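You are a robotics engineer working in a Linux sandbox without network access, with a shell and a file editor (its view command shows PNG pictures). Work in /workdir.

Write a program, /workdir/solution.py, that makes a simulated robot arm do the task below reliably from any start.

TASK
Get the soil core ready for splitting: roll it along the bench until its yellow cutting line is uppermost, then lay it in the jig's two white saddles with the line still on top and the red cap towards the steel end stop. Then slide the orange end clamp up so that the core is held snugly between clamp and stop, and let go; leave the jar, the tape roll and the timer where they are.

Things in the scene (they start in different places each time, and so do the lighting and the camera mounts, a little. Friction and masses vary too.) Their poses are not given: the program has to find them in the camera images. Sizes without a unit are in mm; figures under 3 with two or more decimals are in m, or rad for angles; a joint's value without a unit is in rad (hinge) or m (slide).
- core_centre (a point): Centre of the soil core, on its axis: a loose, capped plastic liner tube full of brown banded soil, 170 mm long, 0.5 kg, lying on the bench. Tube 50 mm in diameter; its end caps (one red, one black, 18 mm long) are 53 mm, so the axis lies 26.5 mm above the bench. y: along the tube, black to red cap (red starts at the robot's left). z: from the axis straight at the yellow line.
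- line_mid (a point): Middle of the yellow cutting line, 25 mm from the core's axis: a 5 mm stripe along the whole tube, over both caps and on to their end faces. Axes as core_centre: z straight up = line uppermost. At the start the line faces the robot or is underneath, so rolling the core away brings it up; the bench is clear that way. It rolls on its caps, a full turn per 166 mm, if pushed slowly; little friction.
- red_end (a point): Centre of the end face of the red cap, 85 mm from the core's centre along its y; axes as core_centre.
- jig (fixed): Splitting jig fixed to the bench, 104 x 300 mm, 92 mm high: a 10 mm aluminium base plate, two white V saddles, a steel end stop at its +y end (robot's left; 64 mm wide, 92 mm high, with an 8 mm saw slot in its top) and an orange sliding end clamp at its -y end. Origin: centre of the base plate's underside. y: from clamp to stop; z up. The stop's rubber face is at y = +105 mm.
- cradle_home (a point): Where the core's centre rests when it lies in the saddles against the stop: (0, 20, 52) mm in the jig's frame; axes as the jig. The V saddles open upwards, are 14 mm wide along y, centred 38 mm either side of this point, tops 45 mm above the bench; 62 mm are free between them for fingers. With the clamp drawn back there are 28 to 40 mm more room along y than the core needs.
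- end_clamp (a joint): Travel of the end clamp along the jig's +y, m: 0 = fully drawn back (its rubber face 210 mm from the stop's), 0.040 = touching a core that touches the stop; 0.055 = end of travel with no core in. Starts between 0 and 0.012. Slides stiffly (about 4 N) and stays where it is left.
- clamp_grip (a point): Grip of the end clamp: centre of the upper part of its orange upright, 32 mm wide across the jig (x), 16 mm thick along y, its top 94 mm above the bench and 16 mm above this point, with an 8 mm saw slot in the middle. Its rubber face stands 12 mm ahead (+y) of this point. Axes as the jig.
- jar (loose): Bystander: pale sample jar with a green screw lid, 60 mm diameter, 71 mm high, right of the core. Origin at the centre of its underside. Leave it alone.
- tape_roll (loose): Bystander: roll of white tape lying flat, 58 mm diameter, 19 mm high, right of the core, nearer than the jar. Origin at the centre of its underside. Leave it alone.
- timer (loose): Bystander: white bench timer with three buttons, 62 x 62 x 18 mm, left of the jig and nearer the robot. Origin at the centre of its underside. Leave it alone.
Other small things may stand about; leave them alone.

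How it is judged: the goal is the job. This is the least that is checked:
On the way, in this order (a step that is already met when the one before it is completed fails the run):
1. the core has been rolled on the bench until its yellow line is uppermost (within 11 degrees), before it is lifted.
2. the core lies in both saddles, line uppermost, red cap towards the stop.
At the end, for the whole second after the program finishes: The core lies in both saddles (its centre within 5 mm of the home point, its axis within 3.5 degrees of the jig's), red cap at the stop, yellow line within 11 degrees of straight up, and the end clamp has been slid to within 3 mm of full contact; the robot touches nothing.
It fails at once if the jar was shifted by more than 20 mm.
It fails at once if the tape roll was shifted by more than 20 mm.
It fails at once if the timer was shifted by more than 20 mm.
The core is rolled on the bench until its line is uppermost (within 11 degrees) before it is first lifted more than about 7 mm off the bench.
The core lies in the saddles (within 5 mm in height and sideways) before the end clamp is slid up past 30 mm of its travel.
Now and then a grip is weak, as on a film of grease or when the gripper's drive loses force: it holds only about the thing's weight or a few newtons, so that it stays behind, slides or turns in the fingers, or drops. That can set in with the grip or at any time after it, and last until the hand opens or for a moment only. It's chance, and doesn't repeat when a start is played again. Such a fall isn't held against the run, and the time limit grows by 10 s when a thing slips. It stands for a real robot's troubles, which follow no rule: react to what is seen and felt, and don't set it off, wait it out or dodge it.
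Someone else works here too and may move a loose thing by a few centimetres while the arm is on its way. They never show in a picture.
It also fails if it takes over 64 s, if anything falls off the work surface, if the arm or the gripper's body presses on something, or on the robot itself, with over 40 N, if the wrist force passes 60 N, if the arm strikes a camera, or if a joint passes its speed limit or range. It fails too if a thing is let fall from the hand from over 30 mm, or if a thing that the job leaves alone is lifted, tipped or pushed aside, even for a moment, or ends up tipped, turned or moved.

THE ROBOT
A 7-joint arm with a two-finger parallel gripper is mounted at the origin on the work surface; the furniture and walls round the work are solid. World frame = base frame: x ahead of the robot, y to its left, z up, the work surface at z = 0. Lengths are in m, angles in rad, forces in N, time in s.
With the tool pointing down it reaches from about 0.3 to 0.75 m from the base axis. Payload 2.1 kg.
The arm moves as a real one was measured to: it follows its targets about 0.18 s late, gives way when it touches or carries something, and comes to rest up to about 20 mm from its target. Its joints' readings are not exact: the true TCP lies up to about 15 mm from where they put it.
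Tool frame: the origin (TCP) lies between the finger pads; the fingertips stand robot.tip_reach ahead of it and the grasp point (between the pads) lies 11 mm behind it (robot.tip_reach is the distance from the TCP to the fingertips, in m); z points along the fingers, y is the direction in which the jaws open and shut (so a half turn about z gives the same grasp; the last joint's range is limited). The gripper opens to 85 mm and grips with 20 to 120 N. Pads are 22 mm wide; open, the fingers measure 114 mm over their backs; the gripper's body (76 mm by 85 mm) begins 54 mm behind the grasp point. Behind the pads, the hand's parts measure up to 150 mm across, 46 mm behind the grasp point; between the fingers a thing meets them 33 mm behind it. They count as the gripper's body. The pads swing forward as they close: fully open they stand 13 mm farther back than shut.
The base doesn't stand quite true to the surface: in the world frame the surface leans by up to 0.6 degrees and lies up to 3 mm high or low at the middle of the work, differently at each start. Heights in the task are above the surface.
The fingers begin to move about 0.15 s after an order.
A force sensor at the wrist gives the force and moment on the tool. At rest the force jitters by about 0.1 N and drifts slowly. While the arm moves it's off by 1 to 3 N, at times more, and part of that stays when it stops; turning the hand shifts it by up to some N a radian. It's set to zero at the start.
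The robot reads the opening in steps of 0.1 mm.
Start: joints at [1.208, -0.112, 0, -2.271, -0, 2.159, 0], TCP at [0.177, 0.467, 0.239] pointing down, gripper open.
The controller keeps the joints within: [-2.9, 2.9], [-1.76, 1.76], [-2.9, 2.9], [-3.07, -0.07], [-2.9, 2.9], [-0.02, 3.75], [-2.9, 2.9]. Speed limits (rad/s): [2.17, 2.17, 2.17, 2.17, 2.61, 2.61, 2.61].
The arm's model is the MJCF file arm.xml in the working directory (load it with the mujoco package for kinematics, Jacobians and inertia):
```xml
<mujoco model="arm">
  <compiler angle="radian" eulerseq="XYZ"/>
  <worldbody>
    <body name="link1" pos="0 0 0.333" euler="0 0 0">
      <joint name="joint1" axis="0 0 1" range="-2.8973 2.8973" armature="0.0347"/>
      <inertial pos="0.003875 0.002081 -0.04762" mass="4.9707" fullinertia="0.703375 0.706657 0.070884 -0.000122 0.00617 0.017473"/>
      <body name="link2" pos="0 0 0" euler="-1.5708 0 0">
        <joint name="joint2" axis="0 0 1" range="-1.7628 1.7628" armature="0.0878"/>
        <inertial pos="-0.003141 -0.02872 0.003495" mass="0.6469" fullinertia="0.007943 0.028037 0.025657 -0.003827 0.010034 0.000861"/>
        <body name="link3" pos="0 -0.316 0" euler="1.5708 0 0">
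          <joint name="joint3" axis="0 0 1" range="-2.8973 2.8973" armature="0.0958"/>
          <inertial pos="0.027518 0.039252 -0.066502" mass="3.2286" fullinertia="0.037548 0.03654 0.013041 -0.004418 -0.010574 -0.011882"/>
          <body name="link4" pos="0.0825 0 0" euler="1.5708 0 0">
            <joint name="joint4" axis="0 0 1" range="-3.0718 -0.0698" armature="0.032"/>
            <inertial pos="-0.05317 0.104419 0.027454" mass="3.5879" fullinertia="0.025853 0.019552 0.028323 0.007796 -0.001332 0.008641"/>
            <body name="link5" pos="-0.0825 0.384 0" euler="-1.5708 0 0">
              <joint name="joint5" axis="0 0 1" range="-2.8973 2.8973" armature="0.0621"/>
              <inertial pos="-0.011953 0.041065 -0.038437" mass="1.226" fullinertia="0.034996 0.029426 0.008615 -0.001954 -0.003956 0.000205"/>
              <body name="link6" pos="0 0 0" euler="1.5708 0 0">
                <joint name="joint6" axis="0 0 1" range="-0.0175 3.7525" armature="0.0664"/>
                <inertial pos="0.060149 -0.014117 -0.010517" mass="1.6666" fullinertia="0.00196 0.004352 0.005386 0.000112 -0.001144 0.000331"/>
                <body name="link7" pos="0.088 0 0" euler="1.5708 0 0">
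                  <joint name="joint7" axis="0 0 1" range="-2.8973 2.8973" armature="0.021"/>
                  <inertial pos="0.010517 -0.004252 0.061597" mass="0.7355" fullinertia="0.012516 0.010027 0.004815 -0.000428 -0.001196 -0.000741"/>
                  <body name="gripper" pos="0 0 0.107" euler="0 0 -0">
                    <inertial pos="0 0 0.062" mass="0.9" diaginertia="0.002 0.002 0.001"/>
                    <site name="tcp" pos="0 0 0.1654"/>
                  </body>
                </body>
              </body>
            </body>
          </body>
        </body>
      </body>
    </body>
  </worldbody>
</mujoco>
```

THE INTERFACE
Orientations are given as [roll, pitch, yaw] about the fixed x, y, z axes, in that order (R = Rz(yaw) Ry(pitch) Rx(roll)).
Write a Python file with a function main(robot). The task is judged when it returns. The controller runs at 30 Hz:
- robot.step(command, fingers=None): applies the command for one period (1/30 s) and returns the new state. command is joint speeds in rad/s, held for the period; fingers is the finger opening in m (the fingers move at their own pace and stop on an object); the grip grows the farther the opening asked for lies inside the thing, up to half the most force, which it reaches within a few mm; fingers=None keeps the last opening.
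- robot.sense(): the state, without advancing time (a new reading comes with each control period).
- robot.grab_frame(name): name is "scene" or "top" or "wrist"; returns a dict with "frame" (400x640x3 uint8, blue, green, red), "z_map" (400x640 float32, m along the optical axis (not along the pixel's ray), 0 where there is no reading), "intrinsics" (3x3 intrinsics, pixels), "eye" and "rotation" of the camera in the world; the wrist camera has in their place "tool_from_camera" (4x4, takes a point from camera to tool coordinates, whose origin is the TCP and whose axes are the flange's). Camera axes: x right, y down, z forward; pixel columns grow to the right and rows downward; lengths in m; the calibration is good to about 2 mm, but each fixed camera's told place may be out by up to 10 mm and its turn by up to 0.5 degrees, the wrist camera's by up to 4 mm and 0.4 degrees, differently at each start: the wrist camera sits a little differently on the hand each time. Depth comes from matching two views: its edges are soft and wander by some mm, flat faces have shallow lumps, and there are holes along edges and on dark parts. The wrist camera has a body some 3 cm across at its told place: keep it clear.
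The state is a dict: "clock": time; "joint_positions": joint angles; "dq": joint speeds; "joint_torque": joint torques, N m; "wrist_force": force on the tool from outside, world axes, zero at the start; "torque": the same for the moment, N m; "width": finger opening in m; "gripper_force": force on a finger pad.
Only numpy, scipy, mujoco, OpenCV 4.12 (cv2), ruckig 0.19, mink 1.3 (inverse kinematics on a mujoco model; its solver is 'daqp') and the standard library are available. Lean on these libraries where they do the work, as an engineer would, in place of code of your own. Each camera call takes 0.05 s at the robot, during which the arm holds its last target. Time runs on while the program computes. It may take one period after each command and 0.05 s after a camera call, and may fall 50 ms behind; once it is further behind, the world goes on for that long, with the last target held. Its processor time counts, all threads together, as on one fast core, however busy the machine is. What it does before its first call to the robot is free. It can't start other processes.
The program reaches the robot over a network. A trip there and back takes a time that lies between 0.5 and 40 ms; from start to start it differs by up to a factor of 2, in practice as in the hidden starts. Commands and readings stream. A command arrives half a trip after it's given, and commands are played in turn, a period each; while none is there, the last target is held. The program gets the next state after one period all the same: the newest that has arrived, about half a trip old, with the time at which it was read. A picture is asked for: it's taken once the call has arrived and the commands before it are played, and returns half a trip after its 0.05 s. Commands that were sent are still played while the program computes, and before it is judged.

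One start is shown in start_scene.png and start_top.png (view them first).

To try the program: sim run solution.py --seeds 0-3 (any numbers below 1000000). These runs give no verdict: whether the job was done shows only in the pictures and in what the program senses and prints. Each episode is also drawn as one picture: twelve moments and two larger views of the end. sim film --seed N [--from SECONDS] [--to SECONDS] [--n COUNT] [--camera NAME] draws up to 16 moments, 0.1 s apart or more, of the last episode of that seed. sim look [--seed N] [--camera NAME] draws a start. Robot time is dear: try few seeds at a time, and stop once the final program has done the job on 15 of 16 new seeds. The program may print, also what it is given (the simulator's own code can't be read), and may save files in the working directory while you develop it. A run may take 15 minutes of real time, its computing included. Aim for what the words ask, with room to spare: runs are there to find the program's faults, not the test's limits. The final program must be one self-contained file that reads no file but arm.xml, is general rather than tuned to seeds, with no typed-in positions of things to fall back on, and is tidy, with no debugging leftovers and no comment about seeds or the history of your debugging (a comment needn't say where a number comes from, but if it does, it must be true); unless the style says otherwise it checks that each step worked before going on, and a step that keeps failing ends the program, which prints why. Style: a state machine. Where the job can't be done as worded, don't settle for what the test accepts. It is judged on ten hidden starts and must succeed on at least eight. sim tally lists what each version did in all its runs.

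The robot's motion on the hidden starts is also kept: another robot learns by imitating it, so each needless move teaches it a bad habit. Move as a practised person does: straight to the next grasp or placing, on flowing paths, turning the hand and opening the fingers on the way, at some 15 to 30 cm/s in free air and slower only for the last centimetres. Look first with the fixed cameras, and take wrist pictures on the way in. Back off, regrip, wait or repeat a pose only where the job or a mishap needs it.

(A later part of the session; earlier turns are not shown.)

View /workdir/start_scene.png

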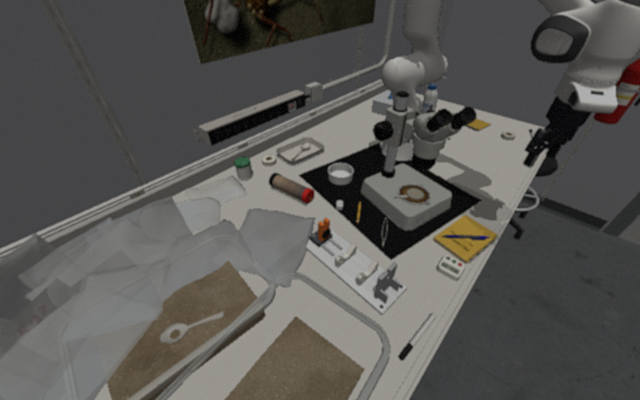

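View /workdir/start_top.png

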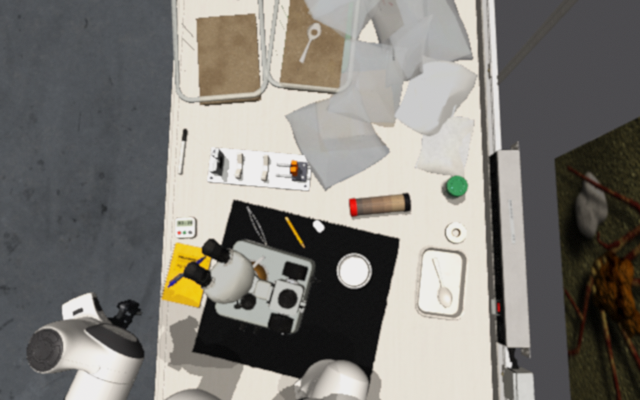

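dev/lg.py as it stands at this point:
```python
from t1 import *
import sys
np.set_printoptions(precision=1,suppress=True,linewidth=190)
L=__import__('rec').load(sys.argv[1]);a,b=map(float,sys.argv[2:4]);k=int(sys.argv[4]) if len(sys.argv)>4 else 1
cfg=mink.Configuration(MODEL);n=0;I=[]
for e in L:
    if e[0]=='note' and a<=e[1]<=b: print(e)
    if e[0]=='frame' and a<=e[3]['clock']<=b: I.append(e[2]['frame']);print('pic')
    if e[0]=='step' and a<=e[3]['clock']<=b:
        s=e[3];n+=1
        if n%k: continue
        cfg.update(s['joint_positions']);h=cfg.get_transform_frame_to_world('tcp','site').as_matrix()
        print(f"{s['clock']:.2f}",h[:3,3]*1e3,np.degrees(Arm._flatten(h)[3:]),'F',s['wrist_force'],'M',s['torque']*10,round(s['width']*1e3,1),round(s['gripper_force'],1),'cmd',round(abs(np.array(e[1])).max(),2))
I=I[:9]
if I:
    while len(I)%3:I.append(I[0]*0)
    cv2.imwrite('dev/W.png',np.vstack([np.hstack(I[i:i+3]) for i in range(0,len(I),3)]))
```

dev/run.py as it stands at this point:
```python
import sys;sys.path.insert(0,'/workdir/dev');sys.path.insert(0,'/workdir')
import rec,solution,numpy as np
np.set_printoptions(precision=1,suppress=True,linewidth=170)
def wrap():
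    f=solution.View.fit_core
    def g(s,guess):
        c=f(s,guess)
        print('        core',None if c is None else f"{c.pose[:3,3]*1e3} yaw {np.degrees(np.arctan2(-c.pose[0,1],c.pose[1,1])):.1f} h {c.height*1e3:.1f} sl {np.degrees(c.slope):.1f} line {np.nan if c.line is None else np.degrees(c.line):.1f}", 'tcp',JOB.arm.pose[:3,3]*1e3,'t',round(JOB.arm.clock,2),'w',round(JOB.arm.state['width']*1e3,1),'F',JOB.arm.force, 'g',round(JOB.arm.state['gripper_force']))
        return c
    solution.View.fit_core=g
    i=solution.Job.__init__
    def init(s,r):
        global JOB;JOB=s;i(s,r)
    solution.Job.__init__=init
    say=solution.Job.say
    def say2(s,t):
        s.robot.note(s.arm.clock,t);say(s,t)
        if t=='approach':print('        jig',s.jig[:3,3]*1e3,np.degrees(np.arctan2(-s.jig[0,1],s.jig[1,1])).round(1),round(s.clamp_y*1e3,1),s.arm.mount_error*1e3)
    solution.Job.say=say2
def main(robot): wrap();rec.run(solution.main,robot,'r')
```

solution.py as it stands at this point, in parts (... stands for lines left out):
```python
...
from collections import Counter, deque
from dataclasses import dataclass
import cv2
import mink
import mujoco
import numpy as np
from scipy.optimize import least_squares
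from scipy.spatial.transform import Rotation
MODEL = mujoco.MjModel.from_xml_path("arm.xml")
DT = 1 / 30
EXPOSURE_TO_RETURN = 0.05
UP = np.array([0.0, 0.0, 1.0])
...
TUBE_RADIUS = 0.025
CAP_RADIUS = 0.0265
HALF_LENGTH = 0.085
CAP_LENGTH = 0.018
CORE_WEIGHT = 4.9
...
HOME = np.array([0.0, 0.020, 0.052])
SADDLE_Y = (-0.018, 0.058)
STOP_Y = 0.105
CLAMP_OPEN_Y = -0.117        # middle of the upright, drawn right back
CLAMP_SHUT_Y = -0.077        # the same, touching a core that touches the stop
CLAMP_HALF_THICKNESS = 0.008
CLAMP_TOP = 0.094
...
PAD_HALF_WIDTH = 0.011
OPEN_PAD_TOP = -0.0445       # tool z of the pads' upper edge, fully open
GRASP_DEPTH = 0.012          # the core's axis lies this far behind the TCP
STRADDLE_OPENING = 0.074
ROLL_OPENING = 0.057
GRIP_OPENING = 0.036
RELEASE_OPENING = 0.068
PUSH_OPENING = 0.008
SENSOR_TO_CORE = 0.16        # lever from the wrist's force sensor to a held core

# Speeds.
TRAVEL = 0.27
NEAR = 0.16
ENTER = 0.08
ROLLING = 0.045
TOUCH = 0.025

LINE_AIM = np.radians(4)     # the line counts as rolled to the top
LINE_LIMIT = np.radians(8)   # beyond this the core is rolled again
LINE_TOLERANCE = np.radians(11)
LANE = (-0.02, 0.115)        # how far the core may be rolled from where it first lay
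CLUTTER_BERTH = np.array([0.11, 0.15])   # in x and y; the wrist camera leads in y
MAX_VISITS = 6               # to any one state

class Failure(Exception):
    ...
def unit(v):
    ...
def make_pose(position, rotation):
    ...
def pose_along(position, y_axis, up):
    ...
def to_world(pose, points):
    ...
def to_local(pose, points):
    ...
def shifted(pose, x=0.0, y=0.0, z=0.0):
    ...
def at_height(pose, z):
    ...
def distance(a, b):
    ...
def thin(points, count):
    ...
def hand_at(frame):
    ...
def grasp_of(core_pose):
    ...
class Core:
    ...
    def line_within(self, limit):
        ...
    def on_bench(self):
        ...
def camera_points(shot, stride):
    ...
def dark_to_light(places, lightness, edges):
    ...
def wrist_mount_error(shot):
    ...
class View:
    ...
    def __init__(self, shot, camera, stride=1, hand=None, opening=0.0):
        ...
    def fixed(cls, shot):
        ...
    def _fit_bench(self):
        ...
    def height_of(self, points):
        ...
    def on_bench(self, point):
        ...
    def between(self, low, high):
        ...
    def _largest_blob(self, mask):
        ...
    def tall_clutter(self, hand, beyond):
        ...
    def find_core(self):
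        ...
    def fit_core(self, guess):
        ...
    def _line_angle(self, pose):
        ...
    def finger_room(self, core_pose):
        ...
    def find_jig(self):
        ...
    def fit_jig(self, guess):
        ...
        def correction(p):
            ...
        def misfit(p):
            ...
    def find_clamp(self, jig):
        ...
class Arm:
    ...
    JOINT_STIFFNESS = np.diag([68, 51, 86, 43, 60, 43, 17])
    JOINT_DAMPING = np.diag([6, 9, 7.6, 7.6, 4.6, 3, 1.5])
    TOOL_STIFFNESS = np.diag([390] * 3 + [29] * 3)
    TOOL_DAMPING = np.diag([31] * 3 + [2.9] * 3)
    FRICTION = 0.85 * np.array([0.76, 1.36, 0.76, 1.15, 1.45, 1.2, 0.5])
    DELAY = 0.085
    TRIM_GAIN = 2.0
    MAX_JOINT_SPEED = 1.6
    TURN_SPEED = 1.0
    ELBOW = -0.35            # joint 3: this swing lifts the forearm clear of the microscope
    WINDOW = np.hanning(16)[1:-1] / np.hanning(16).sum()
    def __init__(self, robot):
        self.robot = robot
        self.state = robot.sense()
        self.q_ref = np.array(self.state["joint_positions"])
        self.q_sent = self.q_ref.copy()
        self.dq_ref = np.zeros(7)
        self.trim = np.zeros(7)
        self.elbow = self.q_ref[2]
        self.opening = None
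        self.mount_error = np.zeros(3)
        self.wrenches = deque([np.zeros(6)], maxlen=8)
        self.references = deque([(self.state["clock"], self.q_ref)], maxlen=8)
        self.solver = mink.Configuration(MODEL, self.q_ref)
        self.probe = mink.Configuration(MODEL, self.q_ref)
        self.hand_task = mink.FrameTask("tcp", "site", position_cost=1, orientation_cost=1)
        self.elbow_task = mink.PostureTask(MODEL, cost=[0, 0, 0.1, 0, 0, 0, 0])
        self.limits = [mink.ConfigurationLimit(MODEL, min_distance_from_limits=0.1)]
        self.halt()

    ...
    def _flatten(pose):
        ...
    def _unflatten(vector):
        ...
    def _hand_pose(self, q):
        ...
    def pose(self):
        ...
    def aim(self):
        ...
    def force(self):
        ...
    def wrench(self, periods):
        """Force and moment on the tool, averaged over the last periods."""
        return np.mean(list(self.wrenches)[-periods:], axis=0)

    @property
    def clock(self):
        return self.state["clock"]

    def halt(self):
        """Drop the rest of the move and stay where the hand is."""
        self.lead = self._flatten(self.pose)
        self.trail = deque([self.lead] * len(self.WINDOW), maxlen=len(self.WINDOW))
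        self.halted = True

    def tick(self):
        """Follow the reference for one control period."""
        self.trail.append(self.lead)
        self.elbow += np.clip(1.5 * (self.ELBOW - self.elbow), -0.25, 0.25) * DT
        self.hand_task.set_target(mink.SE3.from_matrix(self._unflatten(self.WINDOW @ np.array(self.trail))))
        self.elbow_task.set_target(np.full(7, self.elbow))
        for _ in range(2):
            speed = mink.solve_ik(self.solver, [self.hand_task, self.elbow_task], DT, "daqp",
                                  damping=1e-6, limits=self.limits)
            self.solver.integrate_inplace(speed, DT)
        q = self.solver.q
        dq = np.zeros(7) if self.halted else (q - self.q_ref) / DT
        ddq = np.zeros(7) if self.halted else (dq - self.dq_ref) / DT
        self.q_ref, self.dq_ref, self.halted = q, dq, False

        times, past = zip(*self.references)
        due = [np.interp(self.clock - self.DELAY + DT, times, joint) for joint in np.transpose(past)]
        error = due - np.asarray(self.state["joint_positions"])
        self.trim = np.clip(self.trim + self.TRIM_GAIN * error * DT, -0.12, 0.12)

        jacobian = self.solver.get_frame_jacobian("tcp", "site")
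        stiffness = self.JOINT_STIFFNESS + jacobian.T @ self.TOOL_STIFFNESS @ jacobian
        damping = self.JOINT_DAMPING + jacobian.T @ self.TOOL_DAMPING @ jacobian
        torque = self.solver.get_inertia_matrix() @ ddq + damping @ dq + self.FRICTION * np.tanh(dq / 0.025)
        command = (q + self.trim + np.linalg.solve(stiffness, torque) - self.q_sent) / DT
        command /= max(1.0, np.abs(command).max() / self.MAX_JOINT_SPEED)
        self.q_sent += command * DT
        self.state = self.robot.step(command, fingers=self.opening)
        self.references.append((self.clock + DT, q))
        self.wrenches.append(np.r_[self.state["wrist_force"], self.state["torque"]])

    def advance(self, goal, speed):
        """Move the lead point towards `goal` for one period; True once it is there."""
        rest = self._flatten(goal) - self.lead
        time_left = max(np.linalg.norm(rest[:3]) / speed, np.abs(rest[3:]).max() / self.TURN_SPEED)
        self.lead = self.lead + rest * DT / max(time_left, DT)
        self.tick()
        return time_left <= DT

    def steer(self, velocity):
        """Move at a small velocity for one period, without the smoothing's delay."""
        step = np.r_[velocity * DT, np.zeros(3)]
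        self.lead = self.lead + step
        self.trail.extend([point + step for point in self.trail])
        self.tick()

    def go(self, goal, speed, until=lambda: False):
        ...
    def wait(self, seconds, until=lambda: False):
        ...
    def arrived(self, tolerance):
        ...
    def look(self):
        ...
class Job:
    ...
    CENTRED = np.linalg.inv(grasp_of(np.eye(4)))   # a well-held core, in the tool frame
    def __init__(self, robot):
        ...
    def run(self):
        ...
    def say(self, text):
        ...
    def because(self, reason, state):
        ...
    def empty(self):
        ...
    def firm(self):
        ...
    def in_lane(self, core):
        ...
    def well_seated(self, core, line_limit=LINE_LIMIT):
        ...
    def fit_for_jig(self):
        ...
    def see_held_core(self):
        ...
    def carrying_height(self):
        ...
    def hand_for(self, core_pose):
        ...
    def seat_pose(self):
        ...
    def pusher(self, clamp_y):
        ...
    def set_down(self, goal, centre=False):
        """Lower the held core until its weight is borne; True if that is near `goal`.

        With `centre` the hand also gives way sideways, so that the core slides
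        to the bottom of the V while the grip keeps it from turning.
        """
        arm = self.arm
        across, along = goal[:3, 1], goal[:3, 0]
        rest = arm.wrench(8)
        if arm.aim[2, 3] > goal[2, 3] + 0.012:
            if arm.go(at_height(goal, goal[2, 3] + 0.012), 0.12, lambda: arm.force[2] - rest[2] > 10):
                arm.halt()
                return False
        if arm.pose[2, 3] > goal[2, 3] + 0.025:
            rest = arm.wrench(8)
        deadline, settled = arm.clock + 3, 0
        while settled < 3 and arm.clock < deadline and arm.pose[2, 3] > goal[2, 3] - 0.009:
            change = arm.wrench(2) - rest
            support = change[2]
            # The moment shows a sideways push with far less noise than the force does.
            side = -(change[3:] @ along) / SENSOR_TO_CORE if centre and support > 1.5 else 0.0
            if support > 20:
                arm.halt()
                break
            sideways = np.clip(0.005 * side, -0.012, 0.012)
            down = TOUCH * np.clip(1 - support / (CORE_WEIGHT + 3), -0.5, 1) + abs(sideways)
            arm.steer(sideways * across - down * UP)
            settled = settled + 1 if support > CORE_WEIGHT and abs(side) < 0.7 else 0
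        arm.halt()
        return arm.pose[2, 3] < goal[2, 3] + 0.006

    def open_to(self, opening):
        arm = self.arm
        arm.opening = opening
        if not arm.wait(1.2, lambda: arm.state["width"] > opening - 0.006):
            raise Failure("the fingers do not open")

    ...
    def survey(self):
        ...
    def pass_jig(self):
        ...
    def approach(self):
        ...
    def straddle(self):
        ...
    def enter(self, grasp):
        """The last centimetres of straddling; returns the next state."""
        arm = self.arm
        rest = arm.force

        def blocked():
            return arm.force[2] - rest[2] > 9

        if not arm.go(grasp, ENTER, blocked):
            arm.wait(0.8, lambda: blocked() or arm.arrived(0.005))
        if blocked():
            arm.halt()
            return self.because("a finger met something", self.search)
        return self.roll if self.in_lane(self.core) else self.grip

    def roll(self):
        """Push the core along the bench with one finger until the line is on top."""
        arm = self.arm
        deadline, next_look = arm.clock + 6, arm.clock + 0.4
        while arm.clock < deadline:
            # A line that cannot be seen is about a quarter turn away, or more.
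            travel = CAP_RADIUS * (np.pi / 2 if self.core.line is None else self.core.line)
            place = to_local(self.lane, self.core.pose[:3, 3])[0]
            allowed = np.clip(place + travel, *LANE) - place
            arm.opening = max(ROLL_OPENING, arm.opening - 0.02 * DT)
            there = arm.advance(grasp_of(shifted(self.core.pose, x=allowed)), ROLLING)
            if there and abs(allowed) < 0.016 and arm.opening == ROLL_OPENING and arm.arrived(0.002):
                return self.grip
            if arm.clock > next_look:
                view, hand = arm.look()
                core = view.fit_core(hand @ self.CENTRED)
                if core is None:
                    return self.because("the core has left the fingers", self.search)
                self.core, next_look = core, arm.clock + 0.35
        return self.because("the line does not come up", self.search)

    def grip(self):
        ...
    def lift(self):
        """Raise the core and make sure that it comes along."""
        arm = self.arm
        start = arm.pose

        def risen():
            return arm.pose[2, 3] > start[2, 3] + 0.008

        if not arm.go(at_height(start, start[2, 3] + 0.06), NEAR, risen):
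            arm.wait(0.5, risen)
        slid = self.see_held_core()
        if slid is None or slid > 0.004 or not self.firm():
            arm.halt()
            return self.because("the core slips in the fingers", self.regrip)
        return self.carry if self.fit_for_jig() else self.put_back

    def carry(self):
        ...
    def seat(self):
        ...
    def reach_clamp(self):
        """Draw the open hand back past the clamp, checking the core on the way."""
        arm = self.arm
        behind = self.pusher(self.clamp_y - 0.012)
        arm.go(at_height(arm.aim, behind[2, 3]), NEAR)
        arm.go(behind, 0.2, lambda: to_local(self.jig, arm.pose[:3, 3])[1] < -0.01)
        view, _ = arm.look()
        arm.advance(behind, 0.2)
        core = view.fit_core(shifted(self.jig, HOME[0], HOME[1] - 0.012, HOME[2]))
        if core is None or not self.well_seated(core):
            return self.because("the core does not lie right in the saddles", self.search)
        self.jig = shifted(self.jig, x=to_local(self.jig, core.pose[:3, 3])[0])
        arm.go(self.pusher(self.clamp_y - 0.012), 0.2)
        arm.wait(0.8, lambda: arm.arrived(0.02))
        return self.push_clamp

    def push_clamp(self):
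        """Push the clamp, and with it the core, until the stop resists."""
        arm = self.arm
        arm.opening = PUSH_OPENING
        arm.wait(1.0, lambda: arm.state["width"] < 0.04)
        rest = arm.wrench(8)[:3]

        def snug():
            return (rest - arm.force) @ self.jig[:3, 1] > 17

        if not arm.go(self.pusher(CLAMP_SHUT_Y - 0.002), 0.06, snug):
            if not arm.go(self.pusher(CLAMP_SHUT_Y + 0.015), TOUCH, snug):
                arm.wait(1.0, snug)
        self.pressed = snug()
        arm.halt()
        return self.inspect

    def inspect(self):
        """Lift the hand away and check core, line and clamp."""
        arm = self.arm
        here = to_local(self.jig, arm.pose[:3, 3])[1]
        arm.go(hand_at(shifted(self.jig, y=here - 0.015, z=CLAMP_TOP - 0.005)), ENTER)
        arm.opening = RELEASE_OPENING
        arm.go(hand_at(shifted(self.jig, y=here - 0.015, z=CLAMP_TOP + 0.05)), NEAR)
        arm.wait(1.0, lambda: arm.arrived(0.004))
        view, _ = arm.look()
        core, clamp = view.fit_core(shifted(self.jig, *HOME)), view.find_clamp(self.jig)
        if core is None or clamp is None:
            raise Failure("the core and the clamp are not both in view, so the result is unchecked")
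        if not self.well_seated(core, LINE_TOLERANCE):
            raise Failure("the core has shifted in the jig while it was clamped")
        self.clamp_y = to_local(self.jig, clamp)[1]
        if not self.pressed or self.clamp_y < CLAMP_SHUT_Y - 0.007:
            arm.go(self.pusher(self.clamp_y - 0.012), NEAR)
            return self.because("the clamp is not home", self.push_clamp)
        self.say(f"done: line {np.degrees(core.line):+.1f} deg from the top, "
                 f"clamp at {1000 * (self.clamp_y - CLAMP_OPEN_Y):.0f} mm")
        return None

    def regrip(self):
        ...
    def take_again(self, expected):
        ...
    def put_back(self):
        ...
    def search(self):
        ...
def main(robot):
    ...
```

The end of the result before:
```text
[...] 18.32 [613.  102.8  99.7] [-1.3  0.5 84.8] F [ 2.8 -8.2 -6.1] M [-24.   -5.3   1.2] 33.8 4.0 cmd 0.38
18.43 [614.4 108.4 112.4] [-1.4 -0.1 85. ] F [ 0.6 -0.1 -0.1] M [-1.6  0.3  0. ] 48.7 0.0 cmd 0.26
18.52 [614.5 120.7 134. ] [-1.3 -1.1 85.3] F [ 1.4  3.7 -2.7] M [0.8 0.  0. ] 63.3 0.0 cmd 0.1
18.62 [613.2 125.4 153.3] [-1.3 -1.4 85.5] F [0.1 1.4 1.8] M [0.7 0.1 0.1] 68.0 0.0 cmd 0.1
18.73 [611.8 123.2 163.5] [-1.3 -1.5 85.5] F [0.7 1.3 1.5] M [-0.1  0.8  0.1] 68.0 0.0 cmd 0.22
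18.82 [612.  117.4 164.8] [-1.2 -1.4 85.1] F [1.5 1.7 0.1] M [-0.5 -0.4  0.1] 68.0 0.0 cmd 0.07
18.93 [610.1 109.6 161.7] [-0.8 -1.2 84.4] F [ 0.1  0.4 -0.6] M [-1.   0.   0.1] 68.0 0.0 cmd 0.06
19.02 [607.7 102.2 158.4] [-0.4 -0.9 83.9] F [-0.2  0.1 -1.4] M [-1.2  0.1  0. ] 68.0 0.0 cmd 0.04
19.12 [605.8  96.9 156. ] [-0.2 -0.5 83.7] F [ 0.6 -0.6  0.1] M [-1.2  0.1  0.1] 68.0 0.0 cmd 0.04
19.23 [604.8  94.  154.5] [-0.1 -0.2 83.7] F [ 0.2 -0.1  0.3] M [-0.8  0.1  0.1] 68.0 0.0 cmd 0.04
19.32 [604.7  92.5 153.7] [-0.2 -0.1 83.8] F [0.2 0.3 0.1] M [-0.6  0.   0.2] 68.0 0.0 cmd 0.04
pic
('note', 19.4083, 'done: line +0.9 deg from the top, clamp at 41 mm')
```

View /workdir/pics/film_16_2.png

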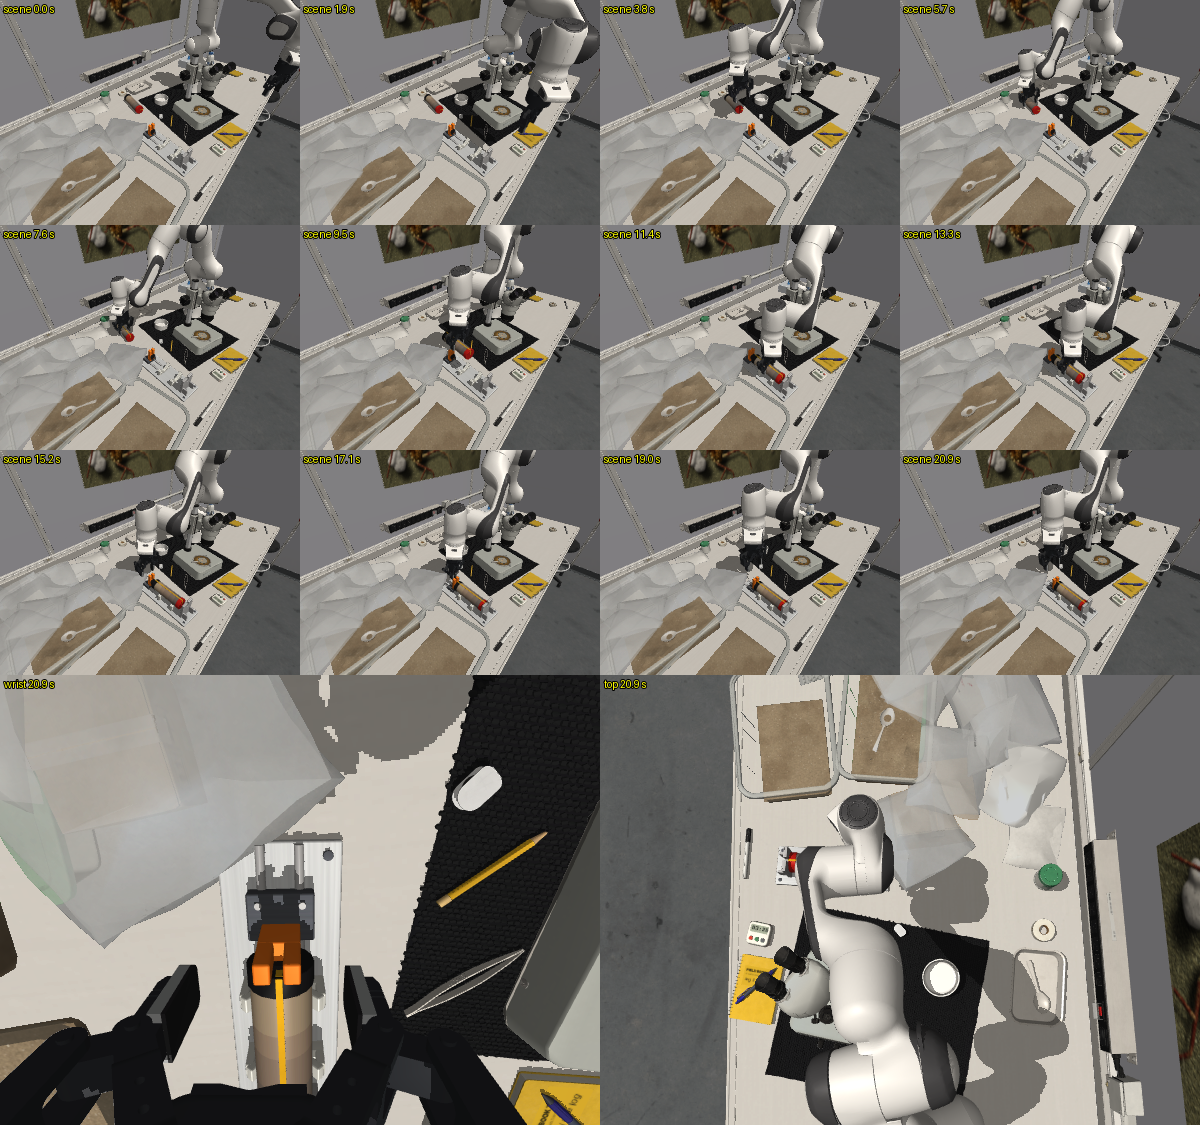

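```bash
cd /workdir; python - <<'E'
s=open('solution.py').read()
def rep(a,b):
    global s
    assert s.count(a)==1,a
    s=s.replace(a,b)
rep('''    def halt(self):
        """Drop the rest of the move and stay where the hand is."""
''','''    def feel(self):
        """Begin a move that may end in contact; returns the wrench felt in free air."""
        self.free_trim = self.trim
        return self.wrench(8)

    def halt(self):
        """Drop the rest of the move, stop pressing and stay where the hand is."""
        self.trim = self.free_trim
''')
rep('''        self.trim = np.zeros(7)
''','''        self.trim = self.free_trim = np.zeros(7)
''')
rep('''    def tick(self):
        """Follow the reference for one control period."""''','''    def tick(self, trimming=True):
        """Follow the reference for one control period; `trimming` integrates the error away."""''')
rep('''        self.trim = np.clip(self.trim + self.TRIM_GAIN * error * DT, -0.12, 0.12)
''','''        if trimming:
            self.trim = np.clip(self.trim + self.TRIM_GAIN * error * DT, -0.12, 0.12)
''')
rep('''def steer(self, velocity):''','''def steer(self, velocity, in_contact):''')
rep('''for point in self.trail])
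        self.tick()''','''for point in self.trail])
        self.tick(trimming=not in_contact)''')
a=s.index("        rest = arm.wrench(8)\n        if arm.aim");b=s.index("    def open_to")
s=s[:a]+'''        rest = arm.feel()
        if arm.aim[2, 3] > goal[2, 3] + 0.009:
            if arm.go(at_height(goal, goal[2, 3] + 0.009), 0.13, lambda: arm.force[2] - rest[2] > 10):
                arm.halt()
                return False
        if arm.pose[2, 3] > goal[2, 3] + 0.025:
            rest = arm.feel()
        deadline = arm.clock + 3
        while arm.clock < deadline and arm.pose[2, 3] > goal[2, 3] - 0.009:
            change = arm.wrench(2) - rest
            support = change[2]
            touching = support > 2
            # The moment shows a sideways push with far less noise than the force does.
            side = -(change[3:] @ along) / SENSOR_TO_CORE if centre and touching else 0.0
            if support > CORE_WEIGHT + 1:
                deadline = min(deadline, arm.clock + 0.9)
                if abs(side) < 0.15 * support or support > 20:
                    break
            sideways = np.clip(0.008 * side, -0.02, 0.02)
            down = TOUCH * np.clip((CORE_WEIGHT + 4 - support) / 4, -0.5, 1)
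            arm.steer(sideways * across - down * UP, touching)
            if not touching:
                arm.feel()
        arm.halt()
        return arm.pose[2, 3] < goal[2, 3] + 0.006

'''+s[b:]
rep('''        rest = arm.force

        def blocked''','''        rest = arm.feel()

        def blocked''')
rep('''        start = arm.pose

        def risen''','''        start = arm.pose
        arm.feel()

        def risen''')
rep('''            there = arm.advance(grasp_of(shifted(self.core.pose, x=allowed)), ROLLING)
            if there and abs(allowed) < 0.016 and arm.opening == ROLL_OPENING and arm.arrived(0.002):
''','''            goal = grasp_of(shifted(self.core.pose, x=allowed))
            there = arm.advance(goal, ROLLING) and abs(to_local(goal, arm.pose[:3, 3])[1]) < 0.0007
            if there and abs(allowed) < 0.016 and arm.opening == ROLL_OPENING:
''')
rep("LINE_AIM = np.radians(4) ","LINE_AIM = np.radians(5) ")
rep('''        arm.go(self.pusher(self.clamp_y - 0.012), 0.2)
        arm.wait(0.8, lambda: arm.arrived(0.02))
''','''        arm.opening = PASSING_OPENING
        arm.go(self.pusher(self.clamp_y - 0.012), 0.2)
        arm.wait(0.8, lambda: arm.arrived(0.015))
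''')
rep("PUSH_OPENING = 0.008\n","PASSING_OPENING = 0.058      # to pass on either side of the clamp's upright\nPUSH_OPENING = 0.008\n")
a=s.index('''        arm.wait(1.0, lambda: arm.state["width"] < 0.04)''');b=s.index("        self.pressed = snug()")
s=s[:a]+'''        arm.wait(1.0, lambda: arm.state["width"] < PASSING_OPENING - 0.002)
        rest = arm.feel()[:3]

        def snug():
            return (rest - arm.force) @ self.jig[:3, 1] > SNUG_FORCE

        if not arm.go(self.pusher(CLAMP_SHUT_Y + 0.008), 0.07, snug):
            if not arm.go(self.pusher(CLAMP_SHUT_Y + 0.03), 0.04, snug):
                arm.wait(1.0, snug)
'''+s[b:]
rep("SENSOR_TO_CORE =","SNUG_FORCE = 20.0            # well above the drag of clamp and core together\nSENSOR_TO_CORE =")
rep('''        arm.go(hand_at(shifted(self.jig, y=here - 0.015, z=CLAMP_TOP - 0.005)), ENTER)
        arm.opening = RELEASE_OPENING
        arm.go(hand_at(shifted(self.jig, y=here - 0.015, z=CLAMP_TOP + 0.05)), NEAR)
''','''        arm.go(hand_at(shifted(self.jig, y=here - 0.018, z=CLAMP_TOP - 0.005)), ENTER)
        arm.opening = RELEASE_OPENING
        arm.go(hand_at(shifted(self.jig, y=here - 0.022, z=CLAMP_TOP + 0.045)), NEAR)
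''')
open('solution.py','w').write(s)
s=open('dev/run.py').read()
s=s.replace("        print('        core'","        if not QUIET or c is None or sys._getframe(1).f_code.co_name not in('roll','find_core'):print('        core'").replace("def wrap():","QUIET=True\ndef wrap():")
open('dev/run.py','w').write(s)
E
rm dev/r*.pkl; sim run dev/run.py --seeds 2,5-7 | grep -vE "s  (survey|pass_jig|approach|straddle)$"
```

```text
seed 2: ran (17.62 s, 0.29 s of it while the program computed)
  peaks (forces smoothed over 0.04 s; joint_speed as a share of its limit): {'wrist_N': 22.31, 'joint_speed': 0.35}; upsets: ['core was moved 19 mm at 3.9 s']
  printed:
            jig [618.2 194.6   7.8] -5.1 -108.9 [2.4 0.6 1. ]
      5.7 s  roll
      7.1 s  grip
            core [ 540.6 -199.9   30.7] yaw -14.1 h 26.1 sl -0.3 line 2.4 tcp [ 541.1 -199.3   19. ] t 7.42 w 48.4 F [-1.2  0.5 -1.1] g 63
      7.4 s  lift
            core [ 541.3 -198.5   41.1] yaw -13.7 h 36.2 sl -0.5 line 2.0 tcp [ 542.1 -197.6   36.1] t 7.9 w 48.4 F [-1.3 -0.4 -7.4] g 63
      7.9 s  carry
            core [611.4 168.9 150. ] yaw -6.0 h 141.8 sl 0.0 line 2.1 tcp [614.2 181.4 138.4] t 9.82 w 48.4 F [ 1.3 -0.9 -5.9] g 63
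      9.8 s  seat
     11.8 s  reach_clamp
            core [618.4 199.9  59.5] yaw -4.8 h 51.4 sl 0.2 line 1.8 tcp [615.4 160.7  94.9] t 12.57 w 68.0 F [0.8 0.2 0.4] g 0
     13.1 s  push_clamp
     14.9 s  inspect
            core [619.6 216.8  58.1] yaw -5.4 h 51.2 sl 0.1 line 2.3 tcp [605.3  84.4 149.2] t 16.12 w 68.0 F [0.2 0.3 0.2] g 0
     16.1 s  done: line +2.3 deg from the top, clamp at 41 mm
    saved r 3
seed 5: ran (17.69 s, 0.28 s of it while the program computed)
  peaks (forces smoothed over 0.04 s; joint_speed as a share of its limit): {'wrist_N': 23.16, 'joint_speed': 0.36}
  printed:
            jig [601.3 205.1   7.6] -10.3 -105.0 [-3.2  0.1  2.4]
      5.4 s  roll
      7.6 s  grip
            core [ 580.6 -164.7   30.5] yaw -9.3 h 26.2 sl -0.3 line 3.3 tcp [ 580.9 -164.2   19.1] t 7.92 w 48.4 F [-1.3 -0.3 -0.7] g 63
      7.9 s  lift
            core [ 580.1 -164.    40.7] yaw -9.9 h 36.1 sl -0.2 line 3.0 tcp [ 580.4 -164.8   36. ] t 8.4 w 48.4 F [-0.4 -0.2 -7.3] g 63
      8.4 s  carry
            core [598.7 178.3 149.3] yaw -10.1 h 141.6 sl -0.1 line 3.0 tcp [600.  190.  138.2] t 10.18 w 48.4 F [-0.4  0.3 -4.1] g 63
     10.2 s  seat
     11.9 s  reach_clamp
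            core [601.9 212.2  59.2] yaw -10.0 h 51.4 sl 0.3 line 3.1 tcp [595.2 171.4  94. ] t 12.7 w 68.0 F [-0.1  0.2  0.3] g 0
     13.2 s  push_clamp
     15.0 s  inspect
            core [604.2 226.   57.6] yaw -10.1 h 50.7 sl -0.3 line 2.3 tcp [578.1  95.7 149.2] t 16.16 w 68.0 F [-0.7 -0.5  0.1] g 0
     16.2 s  done: line +2.3 deg from the top, clamp at 41 mm
    saved r 0
seed 6: ran (17.06 s, 0.27 s of it while the program computed)
  peaks (forces smoothed over 0.04 s; joint_speed as a share of its limit): {'wrist_N': 21.9, 'joint_speed': 0.35}
  printed:
            jig [615.  219.3  10.5] 4.3 -115.2 [-0.7 -0.1 -1.8]
      5.6 s  roll
      6.6 s  grip
            core [ 518.8 -179.6   35.4] yaw -6.6 h 25.8 sl -0.4 line 3.4 tcp [ 519.3 -178.6   23.9] t 6.86 w 48.4 F [-1.   0.8 -0.4] g 63
      6.9 s  lift
            core [ 518.8 -179.    43.4] yaw -6.3 h 33.5 sl -0.3 line 3.1 tcp [ 519.4 -178.    38.1] t 7.31 w 48.4 F [-1.2  0.4 -6.4] g 63
      7.3 s  carry
            core [605.2 191.3 152.2] yaw 3.0 h 141.3 sl -0.4 line 3.3 tcp [608.3 204.2 140.9] t 9.26 w 48.4 F [-1.7  0.2 -3.3] g 63
      9.3 s  seat
     11.0 s  reach_clamp
            core [614.  225.8  61.7] yaw 4.7 h 51.2 sl -0.1 line 2.1 tcp [617.3 185.2  98.2] t 11.82 w 68.0 F [-0.1  1.1  0.9] g 0
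     12.4 s  push_clamp
     14.3 s  inspect
            core [612.1 238.7  60.4] yaw 4.7 h 51.0 sl -0.1 line 2.1 tcp [619.7 106.8 152.5] t 15.57 w 68.0 F [-2.2  0.3 -0. ] g 0
     15.6 s  done: line +2.1 deg from the top, clamp at 38 mm
    saved r 1
seed 7: ran (17.92 s, 0.29 s of it while the program computed)
  peaks (forces smoothed over 0.04 s; joint_speed as a share of its limit): {'wrist_N': 21.98, 'joint_speed': 0.37}
  printed:
            jig [625.1 188.4  10.9] 7.2 -111.2 [-0.5  2.3 -0.1]
      5.5 s  roll
      7.4 s  grip
            core [ 558.4 -157.8   33.3] yaw -10.4 h 26.1 sl -0.4 line 3.8 tcp [ 559.2 -156.    21.6] t 7.69 w 48.4 F [-0.2  1.  -1. ] g 63
      7.7 s  lift
            core [ 557.4 -159.6   44.2] yaw -10.1 h 36.7 sl -0.2 line 3.3 tcp [ 558.4 -158.2   39.6] t 8.18 w 48.4 F [-1.1  0.8 -6.5] g 63
      8.2 s  carry
            core [616.5 161.2 153.1] yaw 5.1 h 142.1 sl -0.1 line 3.9 tcp [619.1 175.5 141.4] t 9.9 w 48.4 F [-0.8  1.1 -5.6] g 63
      9.9 s  seat
     11.8 s  reach_clamp
            core [624.5 194.6  62.3] yaw 7.4 h 51.3 sl -0.2 line 3.4 tcp [629.9 157.9  98. ] t 12.65 w 68.0 F [-1.1  1.4  0.1] g 0
     13.2 s  push_clamp
     15.2 s  inspect
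            core [621.1 207.3  60.8] yaw 7.9 h 51.0 sl -0.4 line 3.3 tcp [635.1  75.3 151.7] t 16.4 w 68.0 F [-1.1  0.8 -0.5] g 0
     16.4 s  done: line +3.3 deg from the top, clamp at 39 mm
    saved r 2
seed 2 drawn, picture: /workdir/pics/film_20_2.png
seed 5 drawn, picture: /workdir/pics/film_20_5.png
seed 6 drawn, picture: /workdir/pics/film_20_6.png
seed 7 drawn, picture: /workdir/pics/film_20_7.png
4 run
```

```bash
cd /workdir; python dev/lg.py 3 10.7 16.3 3;  python dev/lg.py 1 0 7.0 4
```

```text
10.78 [618.4 202.3  51.1] [-0.9  0.5 84.4] F [-0.   0.1 -6.7] M [0.  0.1 0. ] 48.4 62.7 cmd 0.05
10.88 [618.4 202.5  48.8] [-0.9  0.5 84.8] F [-1.9 -1.9 -2.9] M [-4.   4.6  0.8] 48.4 62.8 cmd 0.31
10.98 [618.2 202.8  48.9] [-1.   0.4 84.8] F [-0.1 -0.4 -3.7] M [-1.3  0.7  0.2] 48.4 62.7 cmd 1.23
11.08 [618.3 203.   48.7] [-1.1  0.4 84.8] F [-2.  -2.5  0.9] M [-6.4  6.1  1.2] 48.4 63.1 cmd 0.96
11.18 [618.2 203.   48.7] [-1.2  0.4 84.9] F [ 0.4 -0.9 -1.8] M [-2.4 -0.2  0.9] 48.4 62.9 cmd 0.84
11.28 [618.2 203.1  48.5] [-1.3  0.3 84.9] F [-1.8 -2.3  4.8] M [-7.   5.7  1.6] 48.4 63.5 cmd 1.28
11.38 [618.2 203.1  48.8] [-1.4  0.2 84.9] F [ 1.9 -1.4 -3.9] M [-3.7 -4.1  1.1] 48.4 62.9 cmd 1.16
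11.48 [618.2 203.1  48.4] [-1.6  0.2 84.9] F [-0.6 -2.   6.1] M [-6.5  3.3  1.6] 48.4 63.7 cmd 0.75
11.58 [618.4 203.2  48.7] [-1.6  0.1 85. ] F [ 0.1 -2.2 -2.4] M [-6.8  1.   1.2] 48.4 63.0 cmd 0.03
11.68 [618.5 203.4  49. ] [-1.7  0.1 85. ] F [-0.4 -0.2 -0.6] M [-1.   0.9  0.2] 54.3 0.0 cmd 0.01
('note', 11.75, 'reach_clamp')
11.78 [619.5 204.3  51.5] [-1.9 -0.1 85. ] F [0.2 0.2 0.8] M [-0.4  0.4  0.1] 67.5 0.0 cmd 0.05
11.88 [620.5 205.   54.1] [-2.  -0.2 85. ] F [ 0.2 -0.2  0.1] M [-0.5  0.6  0.1] 68.0 0.0 cmd 0.31
11.98 [621.6 205.8  57.6] [-2.2 -0.4 85. ] F [-0.1  0.6  0.1] M [-0.6  0.4 -0. ] 68.0 0.0 cmd 0.33
12.08 [622.  206.6  65.2] [-2.4 -0.4 85.4] F [ 0.5  1.3 -1.2] M [-0.6  0.6  0.2] 68.0 0.0 cmd 0.23
12.18 [621.5 207.4  77.7] [-2.3 -0.4 85.7] F [ 1.5  0.8 -0. ] M [-0.2  0.5  0.1] 68.0 0.0 cmd 0.22
12.28 [620.8 206.   90.7] [-2.2 -0.4 85.7] F [0.1 0.9 1.7] M [1.1 0.4 0.1] 68.0 0.0 cmd 0.33
12.38 [620.1 197.4  98. ] [-2.  -0.3 85.3] F [0.1 2.6 1.8] M [ 1.7 -0.1  0. ] 68.0 0.0 cmd 0.35
12.48 [617.7 179.3  97.8] [-1.7 -0.1 84.6] F [ 0.9 -0.9  0.7] M [0.7 0.4 0. ] 68.0 0.0 cmd 0.26
pic
12.63 [613.6 146.9  92.7] [-1.3  0.3 84.1] F [-0.  -1.7  0.5] M [-1.5  0.3  0. ] 68.0 0.0 cmd 0.3
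12.73 [611.3 130.5  91. ] [-1.1  0.4 84.1] F [ 1.8 -0.1  0.3] M [-0.4  0.2  0.1] 66.6 0.0 cmd 0.31
12.83 [609.3 115.6  90.4] [-1.   0.4 84.3] F [0.5 2.1 0.6] M [0.1 0.3 0.1] 58.1 0.0 cmd 0.33
12.93 [607.7  99.2  90.5] [-0.9  0.5 84.5] F [0.  1.  0.2] M [0.2 0.2 0.1] 58.0 0.0 cmd 0.23
13.03 [606.5  81.3  91. ] [-0.8  0.4 84.6] F [-0.3  0.3  0.3] M [-0.7  0.2  0.1] 58.0 0.0 cmd 0.1
('note', 13.1, 'push_clamp')
13.13 [605.4  66.1  91.5] [-0.7  0.4 84.7] F [ 0.3 -0.3  0.3] M [-1.9  0.2  0.1] 58.0 0.0 cmd 0.1
13.23 [605.1  57.9  91.9] [-0.7  0.4 84.8] F [ 0.3 -0.6  0. ] M [-1.7  0.3  0.1] 58.0 0.0 cmd 0.11
13.33 [605.3  56.2  92. ] [-0.7  0.4 84.7] F [0.4 0.3 0.1] M [-0.7 -0.2 -0.1] 47.3 0.0 cmd 0.01
13.43 [605.2  57.   91.9] [-0.6  0.3 84.8] F [ 0.1  0.5 -0. ] M [-0.3 -0.1  0.1] 32.2 0.0 cmd 0.15
13.53 [605.   58.1  91.7] [-0.6  0.3 84.9] F [ 0.1  0.4 -0.1] M [-0.7 -0.1  0.1] 17.2 0.0 cmd 0.14
13.63 [604.7  60.8  91.5] [-0.6  0.3 85.1] F [ 0.2 -0.5  0. ] M [-0.8  0.   0.1] 8.0 0.0 cmd 0.1
13.73 [604.4  65.8  91.6] [-0.6  0.2 85.6] F [-0.1 -0.2 -0.5] M [-0.6  0.2  0.1] 8.0 0.0 cmd 0.11
13.83 [604.5  71.8  92.2] [-0.7  0.2 85.9] F [ 1.3 -2.9 -2.2] M [-8.9 -3.2 -0.6] 8.0 1.8 cmd 0.14
13.93 [604.9  74.7  92.2] [-0.7  0.2 85.8] F [-0.7 -3.8  0.3] M [-11.6   3.4  -0. ] 8.0 2.1 cmd 0.14
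14.03 [605.1  77.8  92.3] [-0.8  0.2 85.5] F [-0.9 -4.9 -0.2] M [-12.7   2.7  -0. ] 8.0 2.2 cmd 0.15
14.13 [605.6  83.2  92.3] [-0.8  0.3 85.4] F [-0.1 -4.2  0.3] M [-13.2   2.4   0.3] 8.0 2.3 cmd 0.13
14.23 [606.1  88.   92.4] [-0.7  0.5 85.2] F [ -2.2 -10.    0.9] M [-29.8   5.6   0.5] 8.0 5.7 cmd 0.1
14.33 [606.1  88.6  92.5] [-0.5  0.7 85. ] F [ -2.6 -11.    1.5] M [-31.5   7.9   1.1] 8.0 5.9 cmd 0.1
14.43 [606.3  90.1  92.5] [-0.4  0.8 84.9] F [ -2.9 -12.6   1.4] M [-33.    8.3   1.2] 8.0 6.1 cmd 0.11
14.53 [606.7  94.4  92.6] [-0.4  0.9 84.9] F [ -3.6 -13.1   0.6] M [-34.6   8.4   1.4] 8.0 6.4 cmd 0.1
14.63 [607.3 100.9  92.6] [-0.5  0.9 84.9] F [ -3.6 -12.6   2.5] M [-35.9   8.5   1.3] 8.0 6.8 cmd 0.09
14.73 [607.6 103.8  92.8] [-0.5  1.4 84.9] F [ -4.  -18.    2.9] M [-49.2  11.    1.5] 8.0 9.3 cmd 0.05
14.83 [607.6 103.9  92.8] [-0.3  1.6 84.8] F [ -5.3 -20.    3.8] M [-54.4  14.    1.7] 8.0 10.4 cmd 0.06
('note', 14.8667, 'inspect')
14.93 [607.7 104.   92.8] [-0.3  1.7 84.8] F [ -5.6 -21.4   3.8] M [-58.2  15.1   1.9] 8.0 11.1 cmd 0.39
15.03 [607.6 102.6  92.6] [-0.2  1.8 84.8] F [-1.5 -2.2  1.5] M [-6.   3.8  0.4] 8.0 1.2 cmd 0.26
15.13 [607.6 102.3  92.8] [-0.2  1.6 84.7] F [-0.3  0.7  0.1] M [0.2 0.3 0.1] 8.0 0.0 cmd 0.21
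15.23 [608.8 100.2  94. ] [-0.5  1.3 84.8] F [ 0.2  1.2 -0.1] M [ 0.7 -0.2  0.1] 8.0 0.0 cmd 0.26
15.33 [609.4  95.   97.4] [-0.8  0.9 84.9] F [-0.5  1.1 -0. ] M [-0.3  0.5  0. ] 18.8 0.0 cmd 0.37
15.43 [610.5  90.5 106.1] [-1.2  0.4 85. ] F [ 0.  -0.2 -0.3] M [-1.   0.2  0.2] 33.8 0.0 cmd 0.43
15.53 [610.4  88.5 120.3] [-1.3  0.2 85.2] F [-0.  -0.4 -1.4] M [-0.7 -0.  -0. ] 48.7 0.0 cmd 0.19
15.63 [608.4  88.3 135.7] [-1.2  0.1 85.6] F [-0.   0.3  1. ] M [-0.3  0.2  0.1] 63.3 0.0 cmd 0.06
15.73 [606.3  88.2 146.6] [-1.1 -0.1 85.9] F [0.4 0.9 1.9] M [-0.3  0.4  0.1] 68.0 0.0 cmd 0.09
15.83 [605.3  87.8 150.5] [-1.  -0.1 85.9] F [-0.2  0.8  1.1] M [-0.4  0.5  0.1] 68.0 0.0 cmd 0.16
15.93 [605.2  86.9 150.1] [-1.  -0.1 85.9] F [0.5 1.  0.2] M [-0.4  0.1  0.2] 68.0 0.0 cmd 0.03
16.03 [605.3  85.5 149.5] [-0.9 -0.1 85.7] F [0.2 0.  0.3] M [-0.7  0.1  0.1] 68.0 0.0 cmd 0.03
pic
('note', 16.1167, 'done: line +2.3 deg from the top, clamp at 41 mm')
('note', 0.0, 'survey')
pic
pic
('note', 0.175, 'pass_jig')
0.31 [177.2 466.9 236.8] [ 0.   0.3 69.2] F [-0.2 -0.1  0.2] M [ 0.1  0.1 -0. ] 85.4 0.0 cmd 0.41
0.44 [180.6 465.9 235.4] [ 0.2  0.4 69.2] F [-1.7 -0.5  0.2] M [ 0.   1.8 -0. ] 74.2 0.0 cmd 0.96
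0.57 [201.1 464.6 233.5] [ 0.3  0.5 70.8] F [-0.8  0.1 -0.8] M [-0.2  1.7 -0.1] 74.0 0.0 cmd 0.94
0.71 [237.9 464.2 233.1] [ 0.3  0.3 73.7] F [0.3 0.  0.6] M [-0.1  0.  -0.2] 74.0 0.0 cmd 0.9
0.84 [277.4 462.7 233.3] [-0.1  0.3 76.8] F [-0.4 -0.3  1.4] M [ 0.  -0.2 -0.1] 74.0 0.0 cmd 0.88
0.97 [314.6 460.8 234. ] [-0.2  0.4 79.9] F [-1.8  1.2  0.3] M [ 0.1  0.  -0.2] 74.0 0.0 cmd 0.87
1.11 [349.7 459.3 234.8] [-0.1  0.4 82.9] F [-0.3  0.5 -0.1] M [-0.2 -0.  -0. ] 74.0 0.0 cmd 0.85
1.24 [384.3 457.9 235.7] [ 0.   0.4 85.9] F [ 2.1 -0.5  0.7] M [ 0.1  0.2 -0.1] 74.0 0.0 cmd 0.82
1.38 [419.2 456.5 236.4] [ 0.2  0.3 88.9] F [-0.4 -1.2 -0.5] M [-0.1  0.1 -0.1] 74.0 0.0 cmd 0.76
1.51 [453.9 454.6 236.8] [ 0.3  0.2 91.7] F [-2.5 -1.   1. ] M [ 0.4 -0.5 -0.2] 74.0 0.0 cmd 0.51
1.64 [484.  446.6 235.6] [ 0.2  0.1 93.7] F [-2.2  1.9  0.3] M [ 1.6 -1.  -0.2] 74.0 0.0 cmd 1.34
1.77 [505.4 422.9 230.9] [ 0.2  0.1 94.3] F [-2.3  2.2 -0.1] M [ 0.9 -0.1 -0.2] 74.0 0.0 cmd 0.38
1.91 [523.7 391.1 223.8] [ 0.2  0.2 94.3] F [-2.3  0.4  0.5] M [-0.2 -0.1 -0.1] 74.0 0.0 cmd 0.43
2.04 [540.1 359.5 215.3] [ 0.2  0.4 94.3] F [-2.6  0.4  0.5] M [-0.2 -0.  -0.1] 74.0 0.0 cmd 0.43
2.17 [554.9 329.4 206.4] [ 0.4  0.3 94.3] F [-1.3 -0.  -1.4] M [-0.1  0.2 -0.2] 74.0 0.0 cmd 0.44
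2.31 [569.4 299.6 198.7] [ 0.5  0.2 94.3] F [-1.8  1.2  0.3] M [-0.2  0.1 -0.1] 74.0 0.0 cmd 0.42
2.44 [585.4 269.9 191.8] [ 0.5  0.1 94.3] F [-2.3 -0.5  0. ] M [-0.4 -0.3 -0.2] 74.0 0.0 cmd 0.39
2.58 [599.4 240.3 186.8] [ 0.4  0.1 94.3] F [-0.1 -0.5  1.5] M [-0.5 -0.4 -0. ] 74.0 0.0 cmd 0.33
2.71 [607.3 212.  185.7] [ 0.2 -0.  94.2] F [-1.1  1.  -1.7] M [-0.4 -0.5 -0.1] 74.0 0.0 cmd 0.32
pic
('note', 2.8667, 'approach')
2.90 [610.3 172.3 186.1] [ 0.2 -0.3 94.1] F [-2.6 -1.1 -1.3] M [-2.  -0.2 -0.2] 74.0 0.0 cmd 0.32
3.03 [610.7 150.6 186.1] [ 0.3 -0.4 94.1] F [-3.   0.9 -0.2] M [-0.  -0.  -0.2] 74.0 0.0 cmd 0.52
3.17 [609.2 126.7 184.5] [ 0.2 -0.1 93.8] F [-0.9  2.8  1. ] M [ 0.6 -0.6 -0.1] 74.0 0.0 cmd 0.66
3.30 [601.3  94.9 180.5] [ 0.2  0.1 92.9] F [-1.6  1.   0.2] M [ 0.1 -0.4 -0.3] 74.0 0.0 cmd 0.46
3.43 [588.1  58.6 175.2] [ 0.2  0.3 91.4] F [-2.1  1.3  1.6] M [-0.3  0.  -0.2] 74.0 0.0 cmd 0.42
3.57 [573.6  22.9 169.9] [ 0.3  0.4 89.9] F [-2.  -1.3 -0.7] M [-0.5  0.  -0.1] 74.0 0.0 cmd 0.42
3.70 [559.2 -10.4 164.7] [ 0.4  0.5 88.5] F [-2.8  0.  -0.1] M [-0.3  0.2 -0.2] 74.0 0.0 cmd 0.45
3.83 [545.6 -42.5 159.4] [ 0.4  0.6 87.1] F [-2.2 -0.6 -0.2] M [-0.2  0.2 -0.3] 74.0 0.0 cmd 0.47
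3.97 [532.5 -74.5 154.1] [ 0.4  0.7 85.7] F [-0.5  2.  -0.3] M [-0.1  0.1 -0.1] 74.0 0.0 cmd 0.49
4.10 [ 519.6 -107.2  148.9] [ 0.4  0.8 84.3] F [-1.7 -0.6  0.5] M [-0.1 -0.1 -0.1] 74.0 0.0 cmd 0.48
pic
('note', 4.15, 'straddle')
4.28 [ 503.4 -148.3  142.5] [ 0.5  0.9 82.6] F [-0.5  1.  -0.1] M [-1.5  0.1 -0.1] 74.0 0.0 cmd 0.41
4.42 [ 495.8 -165.6  137.4] [ 0.5  0.9 81.9] F [-2.7  0.5  0.5] M [-1.5  0.7 -0.2] 74.0 0.0 cmd 0.39
pic
4.60 [ 495.3 -171.6  117.2] [ 0.2  0.9 82.4] F [-1.4 -0.1  1. ] M [ 0.2 -0.  -0.3] 74.0 0.0 cmd 0.38
4.73 [ 496.6 -173.1   98. ] [ 0.2  0.9 82.8] F [-1.3  0.7  0.5] M [-0.4  0.2 -0.2] 74.0 0.0 cmd 0.22
4.87 [ 498.2 -174.4   83.7] [-0.   0.7 83.1] F [-0.2  0.2 -0.4] M [-0.3  0.2 -0.1] 74.0 0.0 cmd 0.18
5.00 [ 499.  -175.4   74.3] [-0.3  0.6 83.2] F [-0.5  0.5  0.2] M [-0.5  0.3 -0.3] 74.0 0.0 cmd 0.24
5.13 [ 499.1 -176.6   65.7] [-0.4  0.5 83.2] F [ 0.  -0.  -0.5] M [-0.2  0.3 -0.3] 74.0 0.0 cmd 0.22
5.27 [ 498.4 -178.1   55.4] [-0.4  0.5 83.1] F [-1.2  0.2 -0.8] M [-0.2  0.3 -0.2] 74.0 0.0 cmd 0.23
5.40 [ 497.2 -179.4   43.7] [-0.3  0.6 83. ] F [-0.3 -0.5 -0.1] M [-0.5  0.3 -0.3] 74.0 0.0 cmd 0.18
5.53 [ 496.  -179.6   32.2] [-0.3  0.7 83. ] F [-1.1  0.5  1. ] M [-0.3  0.4 -0.3] 74.0 0.0 cmd 0.06
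('note', 5.6, 'roll')
5.67 [ 495.3 -179.3   24.6] [-0.3  0.8 83.1] F [-0.9  0.4  0.3] M [-0.2  0.4 -0.2] 74.0 0.0 cmd 0.15
5.80 [ 495.1 -179.2   23.2] [-0.2  0.8 83.1] F [-1.8  0.4  0.2] M [-0.3  0.8 -0.2] 72.9 0.0 cmd 0.25
5.93 [ 498.6 -179.7   24.9] [-0.5  0.8 83.1] F [-1.5  0.8  0.6] M [-0.3  0.7 -0.1] 70.2 0.0 cmd 0.19
pic
6.12 [ 506.  -180.1   26.3] [-0.4  0.7 83.2] F [-2.2  0.   0.5] M [ 0.   1.4 -0.1] 66.7 0.0 cmd 0.15
6.25 [ 511.5 -180.7   25.8] [-0.4  0.8 83.2] F [-1.2  0.7  1.3] M [-0.3  0.1 -0.1] 64.9 0.0 cmd 0.07
6.38 [ 516.3 -180.3   24.8] [-0.4  0.7 83.2] F [-1.2  0.6  0.3] M [-0.4  0.1 -0.3] 62.2 0.0 cmd 0.04
pic
6.58 [ 519.4 -178.8   23.7] [-0.4  0.8 83.4] F [-1.2  0.3 -0.3] M [-0.1  0.3 -0.3] 58.4 0.0 cmd 0.12
('note', 6.575, 'grip')
6.71 [ 519.5 -178.7   23.7] [-0.4  0.8 83.4] F [-1.1  0.5  0.1] M [ 0.1  0.3 -0.1] 57.2 0.0 cmd 0.06
pic
('note', 6.8583, 'lift')
6.89 [ 519.3 -178.6   23.9] [-0.3  0.7 83.4] F [-1.2  0.4  1. ] M [-0.   0.7 -0.5] 48.4 62.9 cmd 0.1
```

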